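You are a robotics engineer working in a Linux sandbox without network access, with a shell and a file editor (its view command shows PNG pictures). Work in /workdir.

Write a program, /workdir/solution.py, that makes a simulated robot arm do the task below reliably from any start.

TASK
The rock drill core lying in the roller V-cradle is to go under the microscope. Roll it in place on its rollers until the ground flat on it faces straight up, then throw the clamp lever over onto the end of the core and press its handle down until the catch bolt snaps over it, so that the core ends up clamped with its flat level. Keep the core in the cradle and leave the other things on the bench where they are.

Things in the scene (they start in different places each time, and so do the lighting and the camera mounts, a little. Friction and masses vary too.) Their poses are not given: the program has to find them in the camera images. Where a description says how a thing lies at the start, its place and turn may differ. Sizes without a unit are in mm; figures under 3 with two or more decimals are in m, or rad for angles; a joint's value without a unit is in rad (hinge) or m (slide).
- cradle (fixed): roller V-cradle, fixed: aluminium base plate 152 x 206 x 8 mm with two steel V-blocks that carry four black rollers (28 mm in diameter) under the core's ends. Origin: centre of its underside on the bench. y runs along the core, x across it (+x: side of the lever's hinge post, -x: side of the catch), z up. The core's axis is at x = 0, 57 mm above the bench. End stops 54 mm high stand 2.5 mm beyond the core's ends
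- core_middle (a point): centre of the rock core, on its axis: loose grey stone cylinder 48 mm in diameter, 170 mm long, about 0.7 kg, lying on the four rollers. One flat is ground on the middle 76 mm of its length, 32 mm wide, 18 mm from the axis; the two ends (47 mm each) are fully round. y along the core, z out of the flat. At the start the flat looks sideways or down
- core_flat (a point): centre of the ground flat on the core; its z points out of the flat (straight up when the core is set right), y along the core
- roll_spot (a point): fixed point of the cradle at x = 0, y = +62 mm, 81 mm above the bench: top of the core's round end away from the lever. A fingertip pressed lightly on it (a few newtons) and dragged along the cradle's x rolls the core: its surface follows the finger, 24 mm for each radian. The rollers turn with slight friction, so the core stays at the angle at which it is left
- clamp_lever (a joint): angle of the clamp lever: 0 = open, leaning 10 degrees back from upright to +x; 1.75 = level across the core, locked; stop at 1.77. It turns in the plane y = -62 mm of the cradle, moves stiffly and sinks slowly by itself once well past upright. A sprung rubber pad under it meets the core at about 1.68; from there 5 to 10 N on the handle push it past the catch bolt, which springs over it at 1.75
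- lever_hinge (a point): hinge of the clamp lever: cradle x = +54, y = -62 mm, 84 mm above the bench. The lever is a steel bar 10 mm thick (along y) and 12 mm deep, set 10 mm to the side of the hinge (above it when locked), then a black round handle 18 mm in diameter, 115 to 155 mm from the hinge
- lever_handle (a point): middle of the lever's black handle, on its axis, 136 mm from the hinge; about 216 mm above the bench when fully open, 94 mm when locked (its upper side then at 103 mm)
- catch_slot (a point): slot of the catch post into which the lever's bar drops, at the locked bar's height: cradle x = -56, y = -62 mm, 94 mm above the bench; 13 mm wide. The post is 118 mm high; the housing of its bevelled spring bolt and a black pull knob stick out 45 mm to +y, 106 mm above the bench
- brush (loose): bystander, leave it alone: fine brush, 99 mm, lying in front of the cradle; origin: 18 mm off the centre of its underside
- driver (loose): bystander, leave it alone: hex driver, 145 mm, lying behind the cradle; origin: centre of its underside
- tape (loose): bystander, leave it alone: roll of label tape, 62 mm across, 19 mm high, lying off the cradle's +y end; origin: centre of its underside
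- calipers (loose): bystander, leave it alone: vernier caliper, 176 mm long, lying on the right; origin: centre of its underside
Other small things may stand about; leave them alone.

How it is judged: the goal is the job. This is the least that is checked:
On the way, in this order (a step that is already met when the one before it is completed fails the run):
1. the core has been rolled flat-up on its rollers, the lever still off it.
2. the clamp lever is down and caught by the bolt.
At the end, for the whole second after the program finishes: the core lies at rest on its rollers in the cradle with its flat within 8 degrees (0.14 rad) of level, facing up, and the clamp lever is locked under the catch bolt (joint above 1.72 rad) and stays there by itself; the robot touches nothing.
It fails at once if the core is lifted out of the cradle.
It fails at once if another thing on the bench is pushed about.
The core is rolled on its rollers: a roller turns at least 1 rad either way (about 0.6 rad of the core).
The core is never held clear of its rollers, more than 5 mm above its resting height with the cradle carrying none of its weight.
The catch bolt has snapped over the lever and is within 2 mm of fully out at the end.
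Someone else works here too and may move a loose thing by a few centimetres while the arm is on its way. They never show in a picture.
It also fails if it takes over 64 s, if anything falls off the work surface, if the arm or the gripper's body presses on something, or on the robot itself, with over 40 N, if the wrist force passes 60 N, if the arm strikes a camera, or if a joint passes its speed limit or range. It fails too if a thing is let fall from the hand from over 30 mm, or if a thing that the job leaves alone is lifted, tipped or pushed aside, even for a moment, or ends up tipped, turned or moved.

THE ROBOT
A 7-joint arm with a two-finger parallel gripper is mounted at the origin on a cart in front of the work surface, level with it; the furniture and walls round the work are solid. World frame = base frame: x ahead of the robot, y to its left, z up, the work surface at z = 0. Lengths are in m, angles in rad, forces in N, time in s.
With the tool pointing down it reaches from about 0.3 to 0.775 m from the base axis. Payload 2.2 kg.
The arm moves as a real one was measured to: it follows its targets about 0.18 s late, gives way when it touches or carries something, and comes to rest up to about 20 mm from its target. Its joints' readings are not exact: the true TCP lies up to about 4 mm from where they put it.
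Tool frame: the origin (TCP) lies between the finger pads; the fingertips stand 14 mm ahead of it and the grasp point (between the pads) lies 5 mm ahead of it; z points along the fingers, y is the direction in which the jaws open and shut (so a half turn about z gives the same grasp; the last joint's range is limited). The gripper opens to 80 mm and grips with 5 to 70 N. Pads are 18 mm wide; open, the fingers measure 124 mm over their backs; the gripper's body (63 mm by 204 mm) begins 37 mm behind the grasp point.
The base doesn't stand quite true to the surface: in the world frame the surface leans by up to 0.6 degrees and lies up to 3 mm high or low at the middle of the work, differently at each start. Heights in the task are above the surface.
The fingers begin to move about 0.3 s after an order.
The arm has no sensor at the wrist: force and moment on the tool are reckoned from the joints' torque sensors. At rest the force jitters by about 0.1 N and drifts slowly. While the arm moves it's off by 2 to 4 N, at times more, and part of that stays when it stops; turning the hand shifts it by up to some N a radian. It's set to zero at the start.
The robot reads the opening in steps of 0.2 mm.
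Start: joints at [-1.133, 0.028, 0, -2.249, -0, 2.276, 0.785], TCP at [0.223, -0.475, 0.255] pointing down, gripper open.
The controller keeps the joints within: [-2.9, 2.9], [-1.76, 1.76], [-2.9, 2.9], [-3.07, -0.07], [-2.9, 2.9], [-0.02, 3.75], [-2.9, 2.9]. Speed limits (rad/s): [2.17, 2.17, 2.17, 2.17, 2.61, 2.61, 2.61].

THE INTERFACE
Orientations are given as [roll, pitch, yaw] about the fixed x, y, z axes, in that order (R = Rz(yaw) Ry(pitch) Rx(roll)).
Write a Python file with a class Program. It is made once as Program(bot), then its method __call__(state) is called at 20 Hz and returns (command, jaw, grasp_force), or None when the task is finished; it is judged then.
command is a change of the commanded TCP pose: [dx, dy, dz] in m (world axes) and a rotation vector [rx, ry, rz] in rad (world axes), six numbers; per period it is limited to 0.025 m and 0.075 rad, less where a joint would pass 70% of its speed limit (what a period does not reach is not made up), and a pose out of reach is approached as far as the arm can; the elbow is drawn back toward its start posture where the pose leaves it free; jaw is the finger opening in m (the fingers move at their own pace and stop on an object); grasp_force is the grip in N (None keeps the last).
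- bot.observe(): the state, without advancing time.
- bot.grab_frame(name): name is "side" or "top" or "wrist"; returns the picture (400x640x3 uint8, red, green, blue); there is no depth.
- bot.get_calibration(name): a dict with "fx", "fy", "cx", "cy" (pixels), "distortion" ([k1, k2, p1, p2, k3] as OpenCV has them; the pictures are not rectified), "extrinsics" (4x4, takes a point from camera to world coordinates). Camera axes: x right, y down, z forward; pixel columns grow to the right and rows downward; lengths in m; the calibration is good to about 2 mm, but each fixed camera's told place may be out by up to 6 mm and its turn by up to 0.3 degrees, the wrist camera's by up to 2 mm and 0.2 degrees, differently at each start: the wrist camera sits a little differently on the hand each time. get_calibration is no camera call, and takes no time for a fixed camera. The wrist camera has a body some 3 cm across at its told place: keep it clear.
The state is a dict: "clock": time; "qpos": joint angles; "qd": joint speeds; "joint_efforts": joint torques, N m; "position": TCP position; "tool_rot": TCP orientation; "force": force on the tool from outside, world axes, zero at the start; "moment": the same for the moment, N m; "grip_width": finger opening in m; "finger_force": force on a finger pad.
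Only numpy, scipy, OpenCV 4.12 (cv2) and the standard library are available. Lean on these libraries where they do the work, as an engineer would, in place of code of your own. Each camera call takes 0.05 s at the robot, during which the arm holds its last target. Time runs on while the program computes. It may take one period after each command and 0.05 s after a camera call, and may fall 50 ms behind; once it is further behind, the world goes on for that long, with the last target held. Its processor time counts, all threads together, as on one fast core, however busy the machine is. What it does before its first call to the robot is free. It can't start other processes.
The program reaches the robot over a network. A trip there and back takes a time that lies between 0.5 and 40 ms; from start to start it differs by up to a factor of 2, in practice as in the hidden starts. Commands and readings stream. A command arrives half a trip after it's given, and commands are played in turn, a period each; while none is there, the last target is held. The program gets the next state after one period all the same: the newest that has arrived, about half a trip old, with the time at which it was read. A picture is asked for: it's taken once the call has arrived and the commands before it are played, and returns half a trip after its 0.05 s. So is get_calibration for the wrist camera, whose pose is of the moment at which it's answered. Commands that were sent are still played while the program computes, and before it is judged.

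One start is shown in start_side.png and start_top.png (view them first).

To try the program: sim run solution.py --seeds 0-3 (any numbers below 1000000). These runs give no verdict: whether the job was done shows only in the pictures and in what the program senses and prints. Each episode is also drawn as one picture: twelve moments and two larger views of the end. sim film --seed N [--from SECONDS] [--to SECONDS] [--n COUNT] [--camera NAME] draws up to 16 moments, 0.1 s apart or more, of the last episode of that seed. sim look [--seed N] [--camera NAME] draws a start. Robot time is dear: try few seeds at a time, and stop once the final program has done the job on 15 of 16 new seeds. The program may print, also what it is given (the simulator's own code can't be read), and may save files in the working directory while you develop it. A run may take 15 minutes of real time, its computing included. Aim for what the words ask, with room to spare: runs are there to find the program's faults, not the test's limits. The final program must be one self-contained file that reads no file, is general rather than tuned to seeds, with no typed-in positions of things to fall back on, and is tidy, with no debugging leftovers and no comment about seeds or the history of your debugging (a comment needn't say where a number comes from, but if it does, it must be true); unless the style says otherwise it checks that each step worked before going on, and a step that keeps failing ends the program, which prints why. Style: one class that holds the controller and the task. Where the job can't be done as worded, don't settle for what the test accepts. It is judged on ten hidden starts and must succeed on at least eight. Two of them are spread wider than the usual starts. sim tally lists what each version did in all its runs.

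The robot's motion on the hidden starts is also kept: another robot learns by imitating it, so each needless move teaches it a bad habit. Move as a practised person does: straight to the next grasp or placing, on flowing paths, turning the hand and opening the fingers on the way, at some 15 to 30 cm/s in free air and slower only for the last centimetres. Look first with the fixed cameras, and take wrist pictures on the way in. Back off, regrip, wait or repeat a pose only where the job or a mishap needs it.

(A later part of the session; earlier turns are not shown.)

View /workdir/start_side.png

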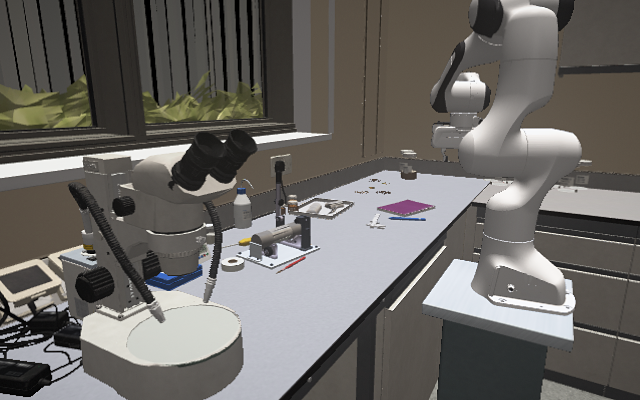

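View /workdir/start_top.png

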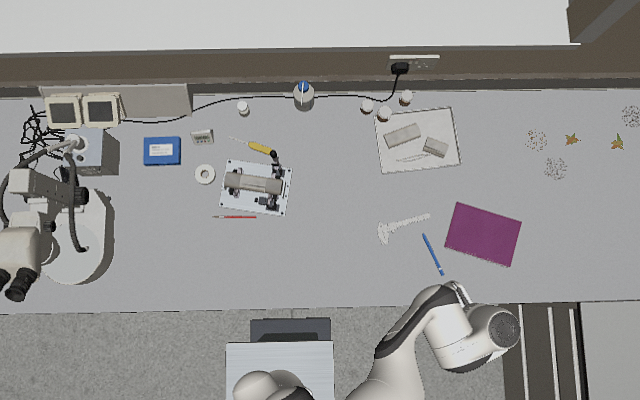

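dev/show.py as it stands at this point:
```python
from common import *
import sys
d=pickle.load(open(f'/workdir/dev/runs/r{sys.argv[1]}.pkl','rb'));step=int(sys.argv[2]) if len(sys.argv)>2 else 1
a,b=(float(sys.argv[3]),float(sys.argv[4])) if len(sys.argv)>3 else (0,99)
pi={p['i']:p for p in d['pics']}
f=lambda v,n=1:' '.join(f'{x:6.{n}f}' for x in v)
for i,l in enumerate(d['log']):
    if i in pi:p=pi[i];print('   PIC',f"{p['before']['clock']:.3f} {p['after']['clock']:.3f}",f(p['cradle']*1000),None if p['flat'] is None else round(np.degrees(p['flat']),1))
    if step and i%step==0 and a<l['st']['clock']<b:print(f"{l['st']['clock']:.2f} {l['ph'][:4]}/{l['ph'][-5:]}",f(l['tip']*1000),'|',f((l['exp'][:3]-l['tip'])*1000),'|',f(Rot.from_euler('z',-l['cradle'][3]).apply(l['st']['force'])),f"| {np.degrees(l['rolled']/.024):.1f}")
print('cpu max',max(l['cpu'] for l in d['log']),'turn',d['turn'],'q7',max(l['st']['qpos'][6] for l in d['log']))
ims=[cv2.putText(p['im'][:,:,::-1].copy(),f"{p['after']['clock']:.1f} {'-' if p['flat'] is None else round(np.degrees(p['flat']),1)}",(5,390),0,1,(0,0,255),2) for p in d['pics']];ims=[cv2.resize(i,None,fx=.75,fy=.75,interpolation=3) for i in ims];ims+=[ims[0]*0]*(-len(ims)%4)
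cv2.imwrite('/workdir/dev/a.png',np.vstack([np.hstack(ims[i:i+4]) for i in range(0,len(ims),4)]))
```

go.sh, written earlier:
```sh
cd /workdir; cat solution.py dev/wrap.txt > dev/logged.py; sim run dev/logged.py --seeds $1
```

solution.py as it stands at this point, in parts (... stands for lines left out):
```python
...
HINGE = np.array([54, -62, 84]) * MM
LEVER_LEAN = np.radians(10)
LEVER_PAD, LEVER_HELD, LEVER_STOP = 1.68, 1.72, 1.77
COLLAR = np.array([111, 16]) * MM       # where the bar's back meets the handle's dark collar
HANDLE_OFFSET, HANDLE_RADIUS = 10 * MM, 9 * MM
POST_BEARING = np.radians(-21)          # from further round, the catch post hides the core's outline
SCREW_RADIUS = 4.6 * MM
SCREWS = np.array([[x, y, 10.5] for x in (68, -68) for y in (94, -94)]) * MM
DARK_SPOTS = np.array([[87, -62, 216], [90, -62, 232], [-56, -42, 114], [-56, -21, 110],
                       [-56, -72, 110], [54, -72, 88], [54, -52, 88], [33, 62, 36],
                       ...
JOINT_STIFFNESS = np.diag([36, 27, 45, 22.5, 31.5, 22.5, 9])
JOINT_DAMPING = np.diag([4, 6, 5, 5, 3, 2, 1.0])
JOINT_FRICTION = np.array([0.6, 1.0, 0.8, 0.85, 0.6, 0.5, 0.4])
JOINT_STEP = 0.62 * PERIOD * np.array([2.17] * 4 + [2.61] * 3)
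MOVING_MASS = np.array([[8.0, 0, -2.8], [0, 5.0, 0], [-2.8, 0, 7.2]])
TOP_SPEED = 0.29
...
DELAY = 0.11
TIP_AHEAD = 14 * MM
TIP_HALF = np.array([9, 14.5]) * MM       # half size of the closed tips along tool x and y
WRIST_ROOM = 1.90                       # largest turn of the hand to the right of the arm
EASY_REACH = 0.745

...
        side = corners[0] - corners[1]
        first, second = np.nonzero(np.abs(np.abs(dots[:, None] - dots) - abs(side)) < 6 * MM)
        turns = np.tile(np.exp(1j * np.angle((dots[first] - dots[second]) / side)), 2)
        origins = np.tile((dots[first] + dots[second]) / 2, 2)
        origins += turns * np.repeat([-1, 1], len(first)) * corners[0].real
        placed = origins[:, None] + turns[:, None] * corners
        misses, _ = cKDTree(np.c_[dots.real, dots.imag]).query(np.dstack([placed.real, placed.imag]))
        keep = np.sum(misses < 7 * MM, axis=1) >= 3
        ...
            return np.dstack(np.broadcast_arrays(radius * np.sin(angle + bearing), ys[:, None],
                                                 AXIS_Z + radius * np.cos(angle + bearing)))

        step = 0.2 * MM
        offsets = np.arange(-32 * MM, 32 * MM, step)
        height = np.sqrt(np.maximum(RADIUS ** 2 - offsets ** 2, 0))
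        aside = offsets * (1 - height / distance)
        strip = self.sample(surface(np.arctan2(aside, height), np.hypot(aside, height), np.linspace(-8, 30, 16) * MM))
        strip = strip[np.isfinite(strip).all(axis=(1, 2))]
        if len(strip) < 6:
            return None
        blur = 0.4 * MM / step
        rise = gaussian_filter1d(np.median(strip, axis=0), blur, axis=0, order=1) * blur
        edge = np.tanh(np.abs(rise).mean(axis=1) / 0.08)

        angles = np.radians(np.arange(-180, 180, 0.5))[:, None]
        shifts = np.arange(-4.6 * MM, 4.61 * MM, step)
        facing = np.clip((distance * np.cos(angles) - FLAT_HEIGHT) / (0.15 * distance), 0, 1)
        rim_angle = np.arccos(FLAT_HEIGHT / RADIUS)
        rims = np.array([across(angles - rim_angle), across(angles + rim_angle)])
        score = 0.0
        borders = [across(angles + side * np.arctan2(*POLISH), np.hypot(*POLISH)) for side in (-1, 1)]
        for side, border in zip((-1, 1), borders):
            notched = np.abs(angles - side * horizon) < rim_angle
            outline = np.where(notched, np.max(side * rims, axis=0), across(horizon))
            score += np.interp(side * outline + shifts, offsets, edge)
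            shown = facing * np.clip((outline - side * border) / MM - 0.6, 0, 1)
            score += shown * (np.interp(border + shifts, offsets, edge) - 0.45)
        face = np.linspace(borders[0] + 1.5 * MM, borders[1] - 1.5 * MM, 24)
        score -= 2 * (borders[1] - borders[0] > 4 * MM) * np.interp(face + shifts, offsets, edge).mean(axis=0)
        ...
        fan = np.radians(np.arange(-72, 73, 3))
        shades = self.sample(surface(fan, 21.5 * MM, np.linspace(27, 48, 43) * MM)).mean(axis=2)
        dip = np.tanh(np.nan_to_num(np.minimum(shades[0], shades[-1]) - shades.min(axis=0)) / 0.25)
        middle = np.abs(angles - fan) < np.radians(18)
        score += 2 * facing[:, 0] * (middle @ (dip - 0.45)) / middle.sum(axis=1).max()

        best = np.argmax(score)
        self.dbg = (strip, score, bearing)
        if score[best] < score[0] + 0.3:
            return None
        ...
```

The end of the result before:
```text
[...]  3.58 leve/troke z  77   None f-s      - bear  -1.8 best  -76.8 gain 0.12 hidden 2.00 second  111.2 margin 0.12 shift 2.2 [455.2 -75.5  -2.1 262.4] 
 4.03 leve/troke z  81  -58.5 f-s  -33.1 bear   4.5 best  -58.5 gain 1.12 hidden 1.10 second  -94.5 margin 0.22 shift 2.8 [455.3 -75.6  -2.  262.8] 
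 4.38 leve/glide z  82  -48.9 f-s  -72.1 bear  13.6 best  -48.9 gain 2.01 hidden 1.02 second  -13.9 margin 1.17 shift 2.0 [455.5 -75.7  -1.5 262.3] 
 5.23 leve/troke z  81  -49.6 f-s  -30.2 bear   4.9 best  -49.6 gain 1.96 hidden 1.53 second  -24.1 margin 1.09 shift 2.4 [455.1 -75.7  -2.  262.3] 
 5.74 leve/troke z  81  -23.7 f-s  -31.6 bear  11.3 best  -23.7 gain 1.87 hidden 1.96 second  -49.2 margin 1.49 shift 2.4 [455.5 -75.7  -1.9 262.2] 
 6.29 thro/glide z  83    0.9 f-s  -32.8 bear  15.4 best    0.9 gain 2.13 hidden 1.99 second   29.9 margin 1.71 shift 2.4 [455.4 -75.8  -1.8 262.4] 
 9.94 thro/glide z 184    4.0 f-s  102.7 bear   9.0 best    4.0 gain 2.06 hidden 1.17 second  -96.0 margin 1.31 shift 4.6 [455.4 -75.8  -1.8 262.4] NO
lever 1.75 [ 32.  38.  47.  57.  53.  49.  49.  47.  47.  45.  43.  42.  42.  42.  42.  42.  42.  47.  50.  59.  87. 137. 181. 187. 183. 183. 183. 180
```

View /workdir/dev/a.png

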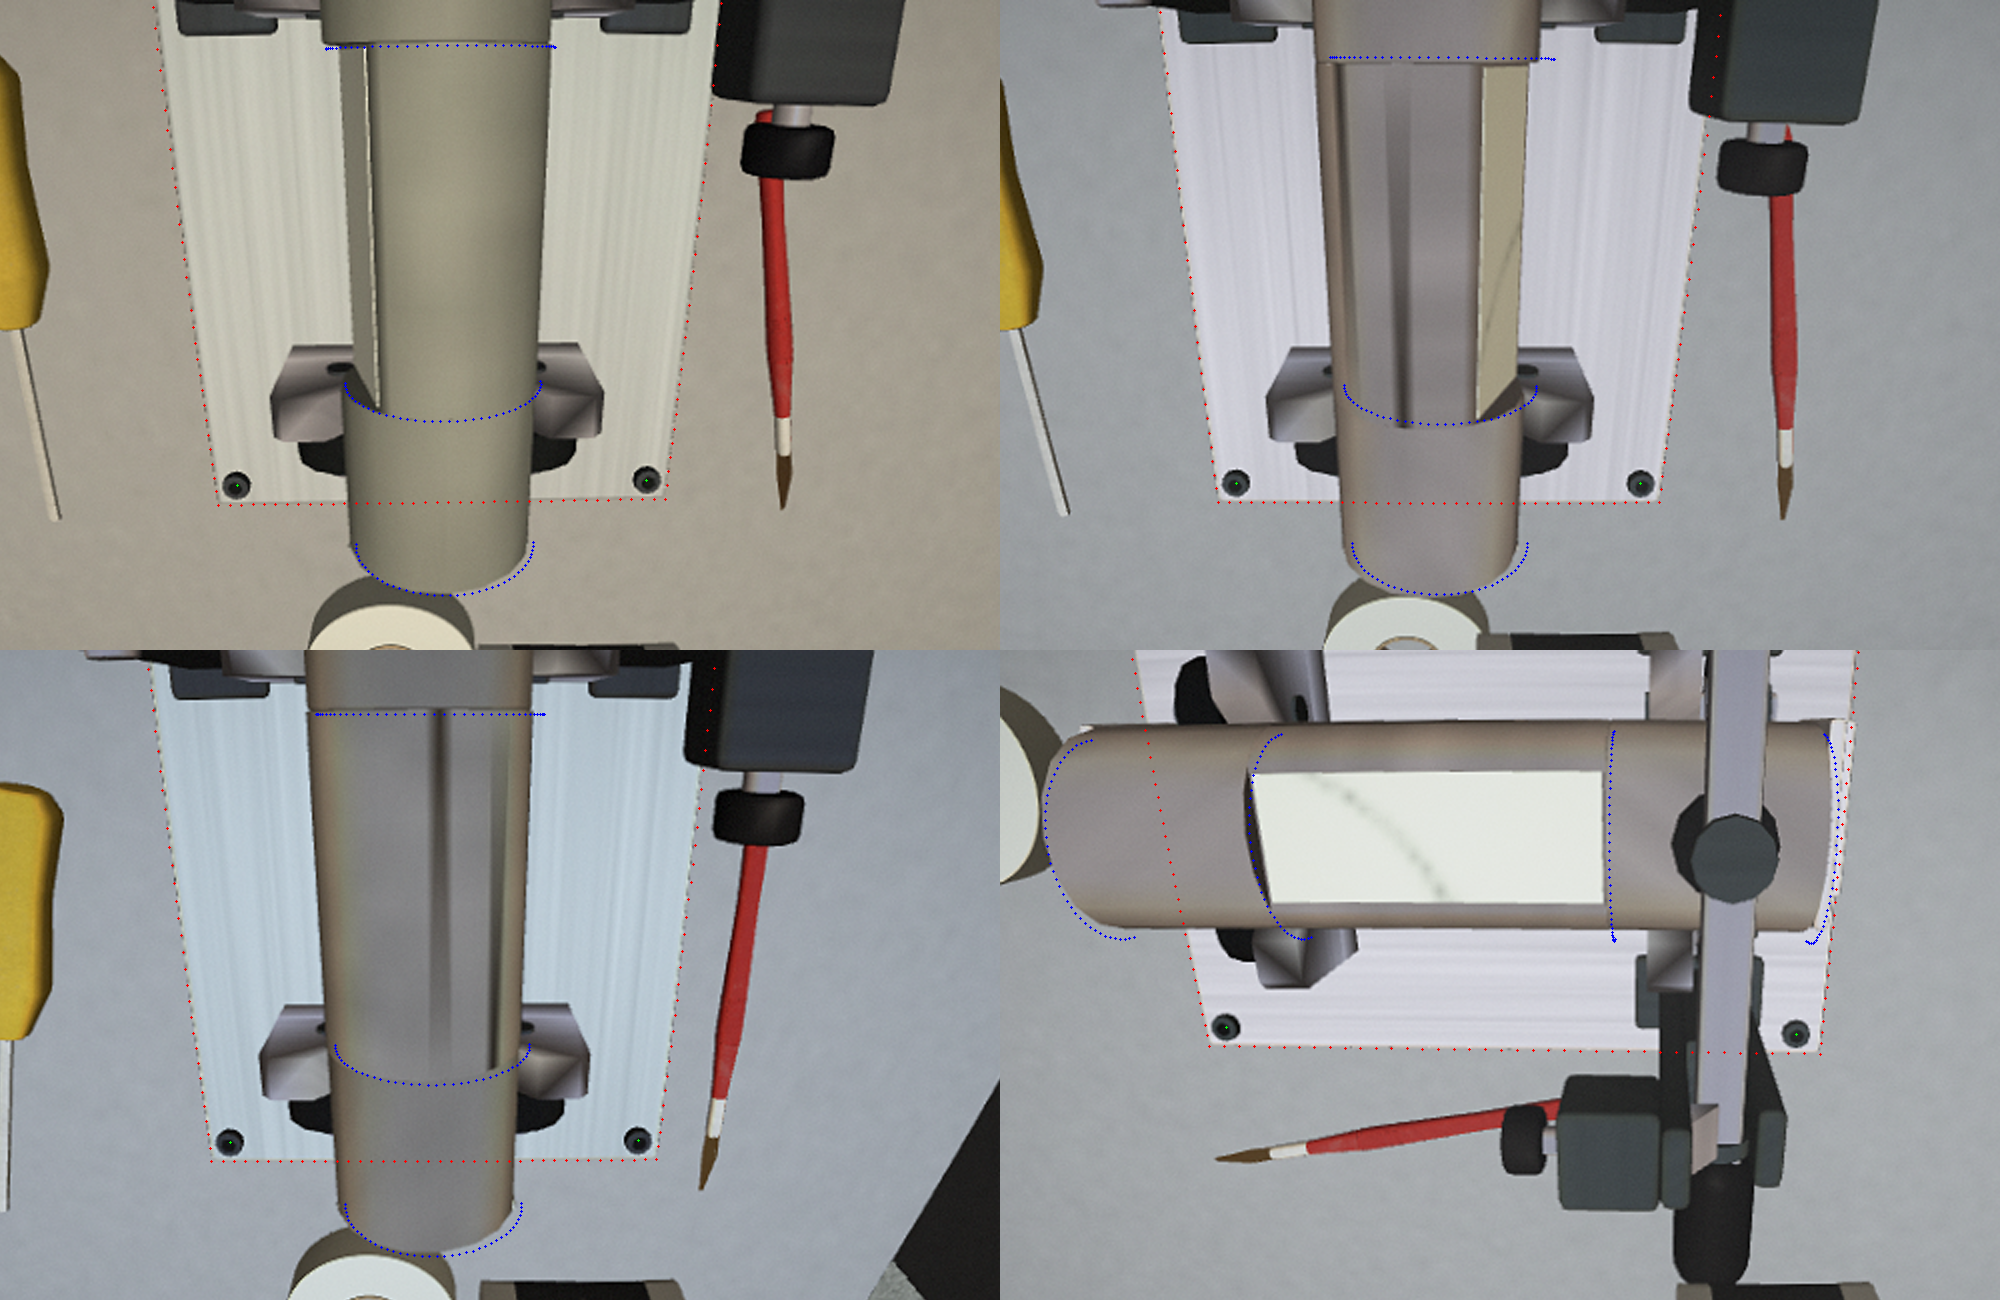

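```bash
cd /workdir; python - <<'E'
s=open('solution.py').read()
def rep(a,b):
    global s
    assert a in s,a
    s=s.replace(a,b)
rep("for x in (68, -68) for y","for x in (66, -70) for y")
rep("COLLAR = np.array([111, 16])","COLLAR = np.array([113.5, 16])")
rep('''        origins = np.tile((dots[first] + dots[second]) / 2, 2)
        origins += turns * np.repeat([-1, 1], len(first)) * corners[0].real
''','''        origins = np.tile(dots[first], 2) - turns * np.repeat(corners[[0, 2]], len(first))
''')
rep("WRIST_ROOM = 1.90","WRIST_ROOM = 1.80")
rep("JOINT_STEP = 0.62","JOINT_STEP = 0.58")
a=s.index('        step = 0.2 * MM');b=s.index('        angles = np.radians(np.arange(-180')
s=s[:a]+'''        step = 0.2 * MM
        offsets = np.arange(-30 * MM, 30 * MM, step)
        height = np.sqrt(np.maximum(RADIUS ** 2 - offsets ** 2, 0))
        aside = offsets * (1 - height / distance)

        def edges(first_y, last_y):
            """Strength, 0 to 1, of the edges that run along this stretch of the core."""
            rows = self.sample(surface(np.arctan2(aside, height), np.hypot(aside, height),
                                       np.linspace(first_y, last_y, 14)))
            rows = rows[np.isfinite(rows).all(axis=(1, 2))]
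            if len(rows) < 4:
                return np.zeros_like(offsets)
            self.dbg0 = rows
            rise = np.abs(gaussian_filter1d(rows, 2, axis=1, order=1)).mean(axis=2)
            return np.tanh(np.median(rise, axis=0) / 0.04)

        round_end, edge = edges(41 * MM, 64 * MM), edges(-8 * MM, 30 * MM)
'''+s[b:]
rep("np.arange(-4.6 * MM, 4.61 * MM, step)","np.arange(-3 * MM, 3.01 * MM, step)")
rep('''            score += np.interp(side * outline + shifts, offsets, edge)
''','''            score += np.interp(side * outline + shifts, offsets, edge)
            score += np.interp(side * across(horizon) + shifts, offsets, round_end)
''')
rep('''        middle = np.abs(angles - fan) < np.radians(18)
        score += 2 * facing[:, 0] * (middle @ (dip - 0.45)) / middle.sum(axis=1).max()
''','''        dark_step = np.where(np.abs(angles - fan) < np.radians(21), dip, 1).min(axis=1)
        score += 2 * facing[:, 0] * (dark_step - 0.45)
''')
rep("self.dbg = (strip,","self.dbg = (self.dbg0,")
open('solution.py','w').write(s)
E
cd dev; python replay.py 0 1 2 | cut -c1-125; sh go.sh 23; sh go.sh 15;  python replay.py 3 4; python show.py 3 3 2.3 99; cp a.png b.png;  python show.py 4 3 2.3 99
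```

View /workdir/dev/b.png

View /workdir/dev/a.png

```text
run 0 [ 586.6169 -148.4354    0.     -146.6927]
 1.76 appr/glide z 224   None f-s      -  [ 586.7 -146.9   -1.9 -143.6] 
 2.22 appr/glide z 191   65.2 f-s  164.0 bear -15.8 best   65.2 gain 1.39 hidden 2.97 second   97.7 margin 1.32 shift -0.2 [ 
 2.77 leve/glide z 144   73.0 f-s  117.4 bear   0.0 best   73.0 gain 2.41 hidden 3.03 second   98.5 margin 2.29 shift -1.0 [ 
 3.82 leve/glide z  78   74.8 f-s   20.7 bear  19.8 best   74.8 gain 1.54 hidden 3.01 second  121.8 margin 0.64 shift -0.8 [ 
 4.03 leve/glide z  80   72.4 f-s   20.7 bear  18.9 best   72.4 gain 1.54 hidden 3.13 second  122.9 margin 0.81 shift -1.0 [ 
 5.03 leve/glide z  79   72.2 f-s   80.4 bear   7.2 best   72.2 gain 2.41 hidden 3.04 second  101.2 margin 1.51 shift -1.2 [ 
 5.22 leve/glide z  80   72.0 f-s   80.8 bear   7.5 best   72.0 gain 2.42 hidden 3.00 second  101.5 margin 1.48 shift -1.2 [ 
 6.23 leve/glide z  78   74.0 f-s   22.6 bear  19.5 best   74.0 gain 1.72 hidden 2.98 second  123.0 margin 0.83 shift -1.0 [ 
 6.43 leve/glide z  80   70.7 f-s   21.7 bear  18.7 best   70.7 gain 1.45 hidden 3.29 second  124.2 margin 0.92 shift -1.0 [ 
 7.09 leve/troke z  79   71.8 f-s   21.5 bear  19.3 best   71.8 gain 1.58 hidden 3.02 second  122.8 margin 0.85 shift -1.0 [ 
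 7.54 leve/troke z  80   34.2 f-s   22.8 bear  11.2 best   34.2 gain 2.12 hidden 3.93 second -168.8 margin 2.12 shift -1.2 [ 
 8.34 leve/glide z  83   -5.9 f-s   24.5 bear   3.1 best   -5.9 gain 2.14 hidden 3.92 second  -31.4 margin 1.68 shift -1.0 [ 
 9.10 leve/troke z  79   -4.0 f-s    8.4 bear   7.0 best   -4.0 gain 2.14 hidden 3.83 second  -65.5 margin 1.55 shift -1.0 [ 
 9.60 leve/glide z  82    3.6 f-s    6.6 bear   8.6 best    3.6 gain 2.14 hidden 3.95 second  -25.4 margin 1.77 shift -1.2 [ 
10.25 leve/troke z  79    3.9 f-s    3.6 bear   9.4 best    3.9 gain 2.14 hidden 3.95 second  -26.6 margin 1.77 shift -1.0 [ 
11.01 leve/glide z  84   -6.7 f-s    6.7 bear   6.3 best   -6.7 gain 2.14 hidden 3.94 second  -65.7 margin 1.50 shift -1.0 [ 
11.66 leve/troke z  79   -5.1 f-s    4.3 bear   7.4 best   -5.1 gain 2.14 hidden 3.88 second  -64.1 margin 1.49 shift -1.0 [ 
12.27 / z  82    2.6 f-s    2.5 bear   9.1 best    2.6 gain 2.14 hidden 3.93 second  -22.9 margin 1.78 shift -1.2 [ 587.8 -14
run 1 [584.2991 -41.363    0.     222.1405]
 1.96 appr/glide z 224   None f-s      -  [588.8 -46.7  -0.7 218.4] 
 2.42 appr/glide z 191  -64.9 f-s   33.8 bear -15.9 best  -64.9 gain 1.40 hidden 3.79 second -135.4 margin 1.39 shift 0.4 [58
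 2.97 leve/glide z 147  -65.2 f-s  -17.6 bear  -0.2 best  -65.2 gain 2.34 hidden 2.93 second -100.2 margin 1.45 shift 1.0 [58
 3.83 leve/troke z  81  -92.2 f-s  -55.5 bear   1.3 best  -92.2 gain 0.78 hidden 2.98 second  -63.7 margin 0.46 shift 1.0 [58
 4.38 leve/troke z  82  -22.9 f-s  -27.6 bear  10.1 best  -22.9 gain 1.88 hidden 3.89 second  -48.4 margin 1.27 shift 1.0 [58
 4.98 thro/glide z  83   -0.2 f-s  -28.5 bear  14.3 best   -0.2 gain 2.09 hidden 3.95 second  -27.2 margin 1.67 shift 0.8 [58
 8.63 thro/glide z 184   -1.6 f-s   97.2 bear   7.9 best   -1.6 gain 2.04 hidden 3.94 second  123.4 margin 2.04 shift 0.8 [59
10.94 / z 152   -0.4 f-s   98.4 bear   7.6 best   -0.4 gain 2.07 hidden 3.99 second   25.1 margin 1.94 shift 0.6 [590.3 -48.2
lever 1.75 [ 36.  37.  37.  38.  37.  37.  37.  37.  35.  39.  72.  87.  76.  74.  75.  76.  76.  76.  72.  59.  99. 174. 169
run 2 [458.7785 -71.2021   0.     266.6435]
 1.66 appr/glide z 222   None f-s      -  [457.9 -75.8  -2.2 261. ] 
 2.07 appr/glide z 192 -121.9 f-s  -23.2 bear -17.4 best -121.9 gain 0.93 hidden 3.02 second   92.6 margin 0.74 shift 0.2 [45
 2.62 leve/glide z 144   None f-s      - bear  -1.1 best -122.6 gain 0.00 hidden 3.99 second  119.9 margin 0.00 shift 0.2 [45
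 3.58 leve/troke z  77   None f-s      - bear  -2.8 best  109.7 gain 0.00 hidden 3.99 second -182.8 margin 0.00 shift 0.4 [45
 4.03 leve/troke z  81  -95.4 f-s  -65.3 bear   3.6 best  -95.4 gain 0.93 hidden 3.06 second  -57.4 margin 0.56 shift 0.4 [45
 4.38 leve/glide z  82  -50.3 f-s  -68.7 bear  12.7 best  -50.3 gain 2.12 hidden 3.02 second  -82.8 margin 1.57 shift 0.0 [45
 5.23 leve/troke z  81  -50.1 f-s  -25.9 bear   3.9 best  -50.1 gain 2.32 hidden 3.19 second  -94.1 margin 1.59 shift 0.4 [45
 5.74 leve/troke z  81  -24.6 f-s  -27.8 bear  10.4 best  -24.6 gain 1.85 hidden 3.95 second  -50.1 margin 1.34 shift 0.6 [45
 6.29 thro/glide z  83    0.0 f-s  -28.9 bear  14.5 best    0.0 gain 2.10 hidden 3.98 second  -27.0 margin 1.68 shift 0.4 [45
 9.94 thro/glide z 184    2.5 f-s  101.2 bear   8.5 best    2.5 gain 2.05 hidden 3.88 second   29.5 margin 1.66 shift 3.0 [45
lever 1.7625000000000002 [ 18.  17.  21.  28.  38.  50.  52.  48.  46.  45.  43.  42.  41.  41.  42.  42.  44.  48.  52.  53.
seed 23: ran (13.24 s)
  peaks (forces smoothed over 0.04 s; joint_speed as a share of its limit): {'wrist_N': 13.93, 'joint_speed': 0.51}
  printed:
    Flat at -3.3 deg after 1 stroke(s).
    Lever locked at 1.73 rad.
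    saved 3
seed 23 drawn, picture: /workdir/pics/film_6_23.png
1 run
seed 15: ran (14.23 s)
  peaks (forces smoothed over 0.04 s; joint_speed as a share of its limit): {'wrist_N': 12.27, 'joint_speed': 0.5}
  printed:
    Flat at 3.1 deg after 2 stroke(s).
    Lever locked at 1.74 rad.
    saved 4
seed 15 drawn, picture: /workdir/pics/film_7_15.png
1 run
run 3 [ 540.6175   37.1711    0.     -264.9539]
 2.26 appr/glide z 223   None f-s      - bear -20.0 best -137.5 gain 0.00 hidden 3.97 second  101.5 margin 0.00 shift 0.0 [ 537.5   40.7    2.2 -276.8] 
 2.77 appr/glide z 195   None f-s      - bear -11.8 best  108.2 gain 0.00 hidden 3.99 second -131.8 margin 0.00 shift 0.2 [ 537.3   40.4    2.  -276.8] 
 3.32 leve/glide z 143   None f-s      - bear   5.5 best  127.0 gain 0.00 hidden 3.82 second -174.5 margin 0.00 shift -0.2 [ 537.6   40.8    1.9 -276.4] 
 4.42 leve/troke z  73   None f-s      - bear  30.3 best  136.8 gain 0.07 hidden 3.75 second  -87.2 margin 0.06 shift -0.8 [ 537.6   40.8    1.9 -276.4] NOFIT
 4.88 leve/troke z  79   82.5 f-s   58.9 bear  21.0 best   82.5 gain 1.08 hidden 3.04 second  119.0 margin 0.18 shift -0.6 [ 537.6   40.9    1.9 -275.1] 
 5.38 leve/troke z  78   20.6 f-s   60.7 bear   8.6 best   20.6 gain 2.11 hidden 3.93 second   46.1 margin 1.81 shift -0.4 [ 537.7   40.7    1.9 -274.7] 
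 6.43 thro/glide z  77   -3.3 f-s   72.5 bear   2.7 best   -3.3 gain 2.13 hidden 3.99 second  -28.8 margin 1.68 shift -0.4 [ 537.9   40.6    2.2 -274.5] 
11.94 / z 157   -2.6 f-s   96.2 bear   4.4 best   -2.6 gain 2.10 hidden 3.99 second  -28.1 margin 1.72 shift 0.0 [ 537.8   38.1    1.4 -279.4] 
lever 1.725 [ 20.  21.  26.  34.  37.  33.  28.  37.  44.  47.  47.  48.  48.  49.  49.  47.  48.  71. 130. 155. 159. 162. 165. 167. 171. 172. 174. 176. 177. 179. 180.]
run 4 [618.7981 -49.0255   0.     260.5977]
 2.02 appr/glide z 225   None f-s      -  [622.6 -49.7  -2.5 236.3] 
 2.48 appr/glide z 193   None f-s      - bear -13.6 best -114.6 gain 0.22 hidden 1.85 second   86.4 margin 0.14 shift -0.4 [620.7 -51.5  -2.5 237.8] 
 3.05 leve/glide z 143   None f-s      - bear   0.7 best -112.3 gain 0.04 hidden 3.56 second  117.2 margin 0.04 shift -0.4 [619.8 -52.7  -3.4 242.2] 
 4.11 leve/troke z  70   None f-s      - bear  23.9 best  134.9 gain 0.00 hidden 3.68 second -156.1 margin 0.00 shift 0.0 [618.5 -53.7  -1.4 242.8] 
 4.58 leve/troke z  79   None f-s      - bear  14.0 best  111.0 gain 0.21 hidden 2.66 second  -88.0 margin 0.08 shift 0.2 [616.8 -54.2  -1.4 243.5] 
 5.03 leve/troke z  75   42.3 f-s  108.8 bear  -4.7 best   42.3 gain 1.08 hidden 2.94 second   67.8 margin 0.82 shift 0.0 [618.3 -54.1  -1.7 243.5] 
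 5.35 leve/glide z  74   40.3 f-s  128.6 bear  -8.2 best   40.3 gain 1.75 hidden 3.42 second   90.3 margin 1.37 shift -0.2 [618.3 -53.7   0.5 243.5] 
 6.51 leve/troke z  80   41.1 f-s   23.4 bear  12.6 best   41.1 gain 1.90 hidden 3.74 second   71.6 margin 1.73 shift -0.2 [618.6 -53.7  -1.5 242.5] 
 6.92 leve/troke z  79   26.7 f-s   27.0 bear   8.2 best   26.7 gain 1.95 hidden 3.82 second   52.2 margin 1.94 shift -0.2 [618.3 -53.9  -1.4 243. ] 
 7.42 thro/glide z  82    3.1 f-s   29.0 bear   3.1 best    3.1 gain 1.91 hidden 3.91 second -111.4 margin 1.91 shift -0.2 [618.9 -53.8  -0.2 243.7] 
12.93 / z 157    4.5 f-s  103.2 bear   5.5 best    4.5 gain 1.94 hidden 3.96 second -112.0 margin 1.94 shift 0.0 [618.  -53.5  -1.8 243.9] 
lever 1.7425000000000002 [ 43.  43.  43.  42.  42.  46.  61.  84.  99.  77.  72.  72.  73.  74.  74.  73.  73.  67.  56.  89. 175. 185. 183. 183. 183. 183. 183. 182. 183. 183. 183.]
   PIC 2.208 2.258  537.5   40.7    2.2 -276.8 None
2.36 appr/glide -132.9  -64.5  214.0 |   -4.6    5.0    1.9 |   -0.3   -1.7   -1.7 | -102.5
2.51 appr/glide -119.4  -32.7  205.8 |   -0.9    4.9    1.8 |   -0.3   -1.0    0.8 | -102.5
2.66 appr/glide -100.8   -4.2  198.2 |    1.0    2.5   -0.5 |   -0.2   -2.3    0.1 | -102.5
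   PIC 2.708 2.767  537.3   40.4    2.0 -276.8 None
2.87 appr/glide  -71.0   29.5  183.1 |    2.4   -3.9   -1.4 |   -1.3   -2.6   -0.6 | -102.5
3.02 appr/glide  -49.4   42.9  169.0 |    2.3   -3.3    0.1 |   -0.9   -0.2    0.7 | -102.5
3.17 appr/glide  -30.0   50.7  153.4 |    0.9   -1.5    2.6 |   -0.8   -2.1    0.0 | -73.7
   PIC 3.267 3.317  537.6   40.8    1.9 -276.4 None
3.37 leve/glide  -15.1   56.4  133.4 |    1.9    0.1    4.6 |    0.5   -1.5    1.5 | -36.1
3.52 leve/glide   -4.4   60.2  123.0 |    2.9   -0.8    0.9 |   -1.7   -1.4    2.8 | -10.5
3.67 leve/glide   12.1   62.4  111.3 |    0.1   -1.3   -1.2 |   -1.5   -3.2    1.9 | 28.9
3.82 leve/glide   24.7   62.5   96.5 |   -0.4   -0.7    1.0 |   -1.3   -2.7    0.3 | 59.5
3.97 leve/glide   30.9   62.1   83.6 |    0.6   -0.1    3.6 |    0.5   -2.8    0.9 | 76.5
4.12 leve/glide   30.2   61.6   76.1 |    0.5    0.4    4.0 |    0.3   -1.9    2.1 | 74.6
4.27 leve/troke   30.8   62.2   74.0 |   -2.2   -0.2    3.4 |    0.4   -2.0    2.5 | 76.1
   PIC 4.367 4.425  537.6   40.8    1.9 -276.4 None
4.47 leve/troke   29.4   62.3   73.6 |   -2.0   -0.3    4.5 |    4.6   -1.8    3.4 | 72.1
4.62 leve/troke   24.2   62.2   76.6 |   -1.6   -0.2    3.5 |    5.8   -0.6    4.1 | 58.2
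4.78 leve/troke   13.7   62.1   78.8 |   -0.7   -0.1    2.2 |    2.5   -3.0    3.9 | 32.7
   PIC 4.825 4.875  537.6   40.9    1.9 -275.1 82.5
4.97 leve/troke   -1.1   62.0   78.9 |    0.1    0.0    2.1 |    2.3   -2.2    3.6 | -2.7
5.12 leve/troke   -9.7   62.0   78.9 |    0.2    0.0    2.1 |    2.1   -1.4    3.0 | -23.2
5.28 leve/troke  -14.8   62.0   78.6 |   -0.2    0.0    2.4 |    2.1   -1.6    3.8 | -35.4
   PIC 5.325 5.383  537.7   40.7    1.9 -274.7 20.6
5.48 leve/troke  -20.6   62.0   77.3 |    0.7   -0.0    3.4 |    1.1   -1.7    2.8 | -49.3
5.63 leve/troke  -21.6   61.9   76.7 |   -0.4    0.1    3.5 |    0.6   -0.4    3.8 | -51.8
5.78 leve/troke  -21.7   61.8   76.7 |   -2.1    0.2    3.0 |    0.6   -0.3    3.9 | -51.9
5.93 leve/troke  -22.2   61.8   76.4 |   -3.3    0.2    2.7 |    0.4   -0.1    4.2 | -53.0
6.08 leve/troke  -23.2   61.8   75.8 |   -3.9    0.2    2.5 |    0.0   -0.9    4.7 | -55.7
6.23 leve/glide  -24.5   61.8   75.0 |   -4.1    0.2    2.4 |   -0.2   -1.0    5.0 | -59.0
   PIC 6.383 6.433  537.9   40.6    2.2 -274.5 -3.3
6.43 thro/glide  -33.1   61.5   80.2 |    0.3    0.5    3.6 |    1.3   -2.9   -0.6 | -83.5
6.58 thro/glide  -36.6   61.8   92.3 |    2.0    0.7   -0.3 |   -0.2   -3.4   -1.9 | -97.4
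6.73 thro/glide  -30.9   63.0  110.6 |    0.2    1.1   -2.1 |   -0.8   -3.7   -1.6 | -76.6
6.88 thro/glide  -21.3   65.4  131.4 |    0.9    0.0   -1.5 |   -2.3   -1.9   -2.4 | -51.1
7.03 thro/glide   -5.9   66.1  152.8 |    1.8   -1.2   -0.3 |   -1.0   -0.8   -2.6 | -14.0
7.18 thro/glide   15.9   62.1  173.4 |    2.5   -1.1   -0.9 |   -1.8    1.7   -0.2 | 37.9
7.33 thro/glide   42.4   55.1  188.9 |    2.2   -2.0   -0.2 |   -1.2    2.6    0.3 | 102.5
7.48 thro/glide   69.5   44.4  199.9 |    1.9   -3.2    1.2 |   -2.3    2.8   -0.6 | 102.5
7.63 thro/glide   93.7   28.7  208.0 |    1.5   -3.6    1.9 |   -2.9    4.3   -0.3 | 102.5
7.78 thro/glide  111.8    7.9  213.7 |    1.0   -3.0    1.7 |   -3.7    5.2    0.1 | 102.5
7.93 thro/glide  122.2  -16.0  217.0 |    0.4   -1.7    0.8 |   -4.8    5.6    0.9 | 102.5
8.08 thro/glide  126.1  -39.1  218.3 |   -0.6   -0.2   -0.1 |   -4.2    4.6   -0.7 | 102.5
8.23 thro/glide  124.4  -55.1  218.7 |   -1.2   -0.3   -0.8 |   -3.9    4.8    0.5 | 102.5
8.38 thro/glide  118.2  -61.2  218.5 |   -1.6   -1.1   -1.0 |   -2.7    3.7   -0.0 | 102.5
8.53 thro/glide  105.1  -61.6  218.1 |   -1.0   -0.3   -0.3 |   -0.4    5.2   -0.6 | 102.5
8.68 thro/glide   87.5  -62.3  222.9 |   -1.6    0.8   -1.4 |   -2.4    6.2   -0.6 | 102.5
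8.83 thro/glide   65.2  -63.1  227.4 |   -1.6    1.3   -1.9 |   -2.6    5.3   -1.5 | 102.5
8.98 thro/glide   40.2  -63.0  227.5 |   -1.4    0.9   -1.5 |   -3.7    3.4   -1.0 | 102.5
9.13 thro/glide   14.2  -62.0  221.6 |   -0.9   -0.1   -1.0 |   -3.7    3.7   -0.2 | 34.0
9.28 thro/glide  -11.0  -61.3  211.0 |   -0.5   -0.7   -1.1 |   -4.1    4.6    0.3 | -26.3
9.43 thro/glide  -33.9  -61.5  196.4 |   -0.1   -0.5   -1.4 |   -3.4    2.7    1.1 | -86.5
9.58 thro/glide  -53.4  -62.3  178.6 |    0.1    0.3   -1.5 |   -4.1    3.1    1.8 | -102.5
9.73 thro/glide  -68.6  -63.1  160.0 |    0.5    1.1   -2.0 |   -5.7    3.6    1.3 | -102.5
9.88 thro/glide  -78.5  -63.2  141.9 |    0.3    1.2   -1.7 |   -5.3    3.5    0.8 | -102.5
10.03 thro/glide  -83.5  -63.6  126.6 |   -0.1    1.6   -0.3 |   -4.9    5.2    0.1 | -102.5
10.18 lock/lever  -85.1  -63.8  118.3 |   -0.1    1.8    0.0 |   -3.2    5.4    1.4 | -102.5
10.33 lock/lever  -85.7  -64.9  111.8 |   -0.9    2.9    0.3 |   -2.8    4.3    0.6 | -102.5
10.48 lock/lever  -86.7  -64.8  104.4 |   -1.2    2.8    1.5 |   -4.4    4.8    2.7 | -102.5
10.63 lock/lever  -87.5  -64.8   98.2 |   -1.8    2.8    1.5 |   -5.0    3.1    4.9 | -102.5
10.78 lock/lever  -87.8  -64.7   98.2 |   -1.6    2.7    1.0 |   -1.8    3.2    3.3 | -102.5
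10.93 lock/lever  -88.2  -64.7   97.3 |   -1.2    2.7    2.0 |   -2.9    2.8   10.8 | -102.5
11.08 lock/lever  -88.3  -64.7   97.2 |   -1.1    2.7    2.0 |   -1.6    2.8   11.6 | -102.5
11.23 lock/glide  -88.2  -64.7   97.2 |   -1.4    2.7    2.7 |   -2.1    1.9   11.8 | -102.5
11.38 lock/glide  -88.0  -63.4  104.5 |   -2.3    1.8    5.8 |   -4.8    3.3   -1.7 | -102.5
11.53 lock/glide  -85.1  -62.2  125.2 |   -0.6   -1.6    1.3 |   -4.8    4.9   -0.4 | -102.5
11.68 lock/glide  -77.1  -67.5  144.7 |    1.6   -1.1   -2.8 |   -4.4    4.4   -0.6 | -102.5
11.83 lock/glide  -70.0  -72.4  154.8 |    3.5   -0.6   -2.6 |   -4.3    4.8    0.0 | -102.5
   PIC 11.883 11.942  537.8   38.1    1.4 -279.4 -2.6
cpu max 0.025344770000000016 turn -1.3625702703155138 q7 2.798295383780843
   PIC 1.958 2.025  622.6  -49.7   -2.5  236.3 None
2.38 appr/glide  -97.6   -6.7  198.3 |    1.8    1.8   -0.5 |   -0.9    0.1    0.6 | -98.8
   PIC 2.425 2.483  620.7  -51.5   -2.5  237.8 None
2.58 appr/glide  -56.2   27.8  179.3 |   -5.3   -5.6    1.7 |   -0.5   -0.2    0.4 | -98.8
2.73 appr/glide  -38.9   40.4  165.8 |   -2.4   -2.6    2.0 |   -1.8   -0.5    2.5 | -98.8
2.88 appr/glide  -26.0   46.9  152.5 |    0.3    2.3    1.6 |   -0.7   -0.9    3.1 | -63.4
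   PIC 2.983 3.050  619.8  -52.7   -3.4  242.2 None
3.10 leve/glide  -11.2   57.2  134.4 |    0.0    0.0   -0.1 |    0.0   -0.9    1.7 | -26.6
3.25 leve/glide   -1.2   59.8  123.3 |    1.3   -0.0   -2.8 |   -1.1    0.2    1.4 | -3.0
3.40 leve/glide   13.8   61.2  108.5 |   -0.5   -0.0   -1.4 |   -0.8    0.2    1.5 | 32.9
3.55 leve/glide   25.1   62.0   92.8 |   -0.5   -0.2    2.3 |   -1.9   -0.2    3.4 | 60.9
3.70 leve/glide   30.7   62.1   81.2 |   -0.3   -0.1    4.3 |   -3.0    1.1    2.4 | 77.1
3.85 leve/troke   29.0   61.7   75.2 |   -0.4    0.3    4.1 |   -1.6    1.6    2.6 | 71.7
4.00 leve/troke   29.1   61.3   73.6 |   -2.0    0.7    3.8 |   -1.2    1.6    3.1 | 72.0
   PIC 4.050 4.108  618.5  -53.7   -1.4  242.8 None
4.21 leve/troke   28.3   62.2   71.4 |   -3.5   -0.2    7.3 |    3.7    0.3    3.2 | 69.9
4.36 leve/troke   23.2   62.2   76.5 |   -4.9   -0.2    4.2 |    2.3    0.4    4.0 | 55.8
   PIC 4.508 4.575  616.8  -54.2   -1.4  243.5 None
4.58 leve/troke    6.6   62.2   78.8 |   -3.4   -0.2    2.2 |    0.5   -0.1    4.1 | 15.8
4.72 leve/troke   -5.7   62.2   78.6 |   -1.6   -0.2    2.4 |    1.7   -0.1    3.7 | -13.5
4.88 leve/troke  -17.4   62.4   78.4 |   -0.4   -0.4    2.3 |    3.2    0.4    2.5 | -41.5
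   PIC 4.975 5.033  618.3  -54.1   -1.7  243.5 42.3
5.08 leve/glide  -30.3   61.4   72.4 |    3.2    0.6    5.1 |   -0.3    1.5    5.5 | -75.7
5.23 leve/glide  -31.9   61.8   72.1 |    1.7    0.2    7.0 |    1.2    0.2    1.2 | -81.1
   PIC 5.283 5.350  618.3  -53.7    0.5  243.5 40.3
5.45 leve/glide  -36.3   62.0   87.1 |    2.1   -0.0   -0.3 |   -1.5   -0.6    0.2 | -98.8
5.60 leve/glide  -28.6   61.8   96.5 |   -0.2    0.2   -4.8 |   -2.3    0.9    1.6 | -70.5
5.75 leve/glide  -17.9   62.8   98.4 |    0.6   -0.8   -3.7 |   -2.8    0.9    1.9 | -42.7
5.90 leve/glide   -6.1   62.4   95.4 |    1.8   -0.4   -1.0 |   -2.7   -0.6    1.7 | -14.6
6.05 leve/glide    3.6   61.0   90.1 |    2.2    1.0    0.8 |   -2.6    0.3    2.3 | 8.6
6.20 leve/glide    6.7   60.1   83.4 |    2.3    1.9    1.3 |   -1.4    1.2    3.3 | 15.9
6.35 leve/troke    7.9   60.0   79.7 |    0.6    2.0    1.3 |   -1.0    0.4    2.8 | 18.8
   PIC 6.450 6.508  618.6  -53.7   -1.5  242.5 41.1
6.56 leve/troke    6.8   61.3   79.2 |    0.3    0.7    1.8 |    1.4    0.2    3.8 | 16.3
6.71 leve/troke    3.7   61.7   78.9 |   -1.4    0.3    2.1 |    2.7    0.1    6.2 | 8.8
   PIC 6.858 6.917  618.3  -53.9   -1.4  243.0 26.7
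6.92 leve/troke   -1.6   61.9   78.9 |   -2.7    0.1    2.1 |    2.6    0.7    6.5 | -3.8
7.07 leve/troke   -6.3   61.9   78.6 |   -1.7    0.1    2.4 |    3.3   -0.1    6.3 | -15.0
7.22 leve/glide   -9.7   61.9   78.3 |   -0.5    0.1    2.7 |    3.0   -0.1    9.8 | -23.1
   PIC 7.367 7.425  618.9  -53.8   -0.2  243.7 3.1
7.42 thro/glide  -10.9   62.7   86.0 |    0.6   -0.7    2.8 |   -0.8    0.0    0.3 | -26.1
7.58 thro/glide  -10.2   63.0   97.7 |    0.4   -0.4    0.5 |   -0.6    0.5    1.2 | -24.4
7.72 thro/glide   -7.4   63.9  114.9 |    0.7    0.3    0.0 |   -2.3    1.3   -0.1 | -17.8
7.88 thro/glide   -0.5   65.2  136.1 |    0.6    0.0   -0.6 |   -1.8    0.1    0.5 | -1.2
8.03 thro/glide   12.0   66.2  157.3 |    0.2   -1.8   -0.8 |   -3.3    1.0   -0.1 | 28.7
8.18 thro/glide   30.5   64.1  176.1 |   -0.0   -4.0   -0.9 |   -2.8    0.8    2.3 | 76.4
8.32 thro/glide   53.2   56.6  190.5 |   -0.3   -4.6   -0.2 |   -2.8    1.3    0.9 | 98.8
8.47 thro/glide   76.9   43.8  201.5 |   -0.6   -4.0    0.6 |   -2.9    1.3    1.7 | 98.8
8.62 thro/glide   98.5   27.3  209.8 |   -1.1   -3.5    0.7 |   -3.5    2.7    1.7 | 98.8
8.78 thro/glide  114.9    7.1  215.2 |   -1.6   -3.3    0.4 |   -2.8    1.5    2.1 | 98.8
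8.93 thro/glide  124.1  -16.2  217.7 |   -1.9   -2.5    0.2 |   -4.1    1.9    1.1 | 98.8
9.07 thro/glide  127.1  -38.9  218.2 |   -1.9   -0.9    0.2 |   -3.7    1.8    2.6 | 98.8
9.22 thro/glide  124.6  -56.8  217.6 |   -1.6    1.3    0.3 |   -2.7    0.8    2.2 | 98.8
9.38 thro/glide  118.7  -64.7  217.6 |   -2.0    2.5   -0.1 |   -3.0    0.6    1.2 | 98.8
9.53 thro/glide  106.8  -62.7  218.3 |   -2.5    0.8   -0.5 |   -2.0   -0.0    1.7 | 98.8
9.68 thro/glide   89.1  -61.4  223.9 |   -3.1   -0.2   -2.5 |   -2.8    0.8   -0.9 | 98.8
9.82 thro/glide   66.5  -61.3  228.6 |   -2.7   -0.5   -3.0 |   -3.3    1.0    1.0 | 98.8
9.97 thro/glide   41.1  -61.7  227.9 |   -2.0   -0.4   -1.9 |   -2.5    0.7    2.6 | 98.8
10.12 thro/glide   14.9  -62.1  221.7 |   -1.3    0.1   -1.0 |   -2.8    2.6    3.6 | 35.6
10.28 thro/glide  -10.8  -63.1  211.3 |   -0.3    1.1   -1.1 |   -2.6    2.0    3.7 | -25.8
10.43 thro/glide  -34.5  -64.2  196.8 |    0.8    2.2   -1.6 |   -3.1    1.3    1.2 | -91.0
10.57 thro/glide  -54.4  -64.5  179.1 |    1.4    2.5   -1.7 |   -3.2    0.7    2.2 | -98.8
10.72 thro/glide  -69.8  -64.0  160.1 |    2.0    2.0   -1.7 |   -2.8    0.0    1.5 | -98.8
10.88 thro/glide  -80.3  -63.6  142.4 |    2.3    1.6   -1.9 |   -4.6    1.1    1.9 | -98.8
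11.03 thro/glide  -85.7  -63.7  126.9 |    2.2    1.7   -0.5 |   -6.0    0.6    2.6 | -98.8
11.18 lock/lever  -87.9  -63.7  118.3 |    2.8    1.7    0.1 |   -7.3   -0.1    5.3 | -98.8
11.32 lock/lever  -88.4  -63.4  112.5 |    1.9    1.4   -0.3 |   -5.4   -1.0    4.4 | -98.8
11.47 lock/lever  -89.3  -63.2  104.0 |    1.4    1.2    2.0 |   -5.7   -0.8    4.9 | -98.8
11.62 lock/lever  -90.2  -63.1   97.1 |    0.9    1.1    2.5 |   -7.1   -0.1    7.3 | -98.8
11.78 lock/lever  -90.5  -63.0   96.2 |    1.0    1.0    3.1 |   -3.9   -1.9    6.1 | -98.8
11.93 lock/lever  -90.6  -62.9   95.3 |    1.2    0.9    4.0 |   -4.6   -1.8   11.5 | -98.8
12.07 lock/lever  -90.7  -62.9   95.1 |    1.3    0.9    4.1 |   -4.1   -2.2   14.4 | -98.8
12.22 lock/glide  -90.7  -62.9   95.1 |    1.1    1.0    4.8 |   -4.9   -2.2   14.9 | -98.8
12.38 lock/glide  -89.4  -63.2  103.2 |   -1.0    1.6    7.2 |   -4.9    0.5    0.2 | -98.8
12.53 lock/glide  -83.9  -64.6  125.1 |   -1.8    0.8    1.4 |   -5.5   -0.3    1.0 | -98.8
12.68 lock/glide  -74.7  -66.7  144.4 |   -0.8   -2.0   -2.5 |   -5.1   -1.2    1.7 | -98.8
12.82 lock/glide  -67.2  -69.4  154.1 |    0.7   -3.6   -1.9 |   -3.6   -0.9   -0.0 | -98.8
   PIC 12.875 12.933  618.0  -53.5   -1.8  243.9 4.5
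cpu max 0.024196708000000067 turn -1.5707963267948966 q7 2.2935057634366234
```

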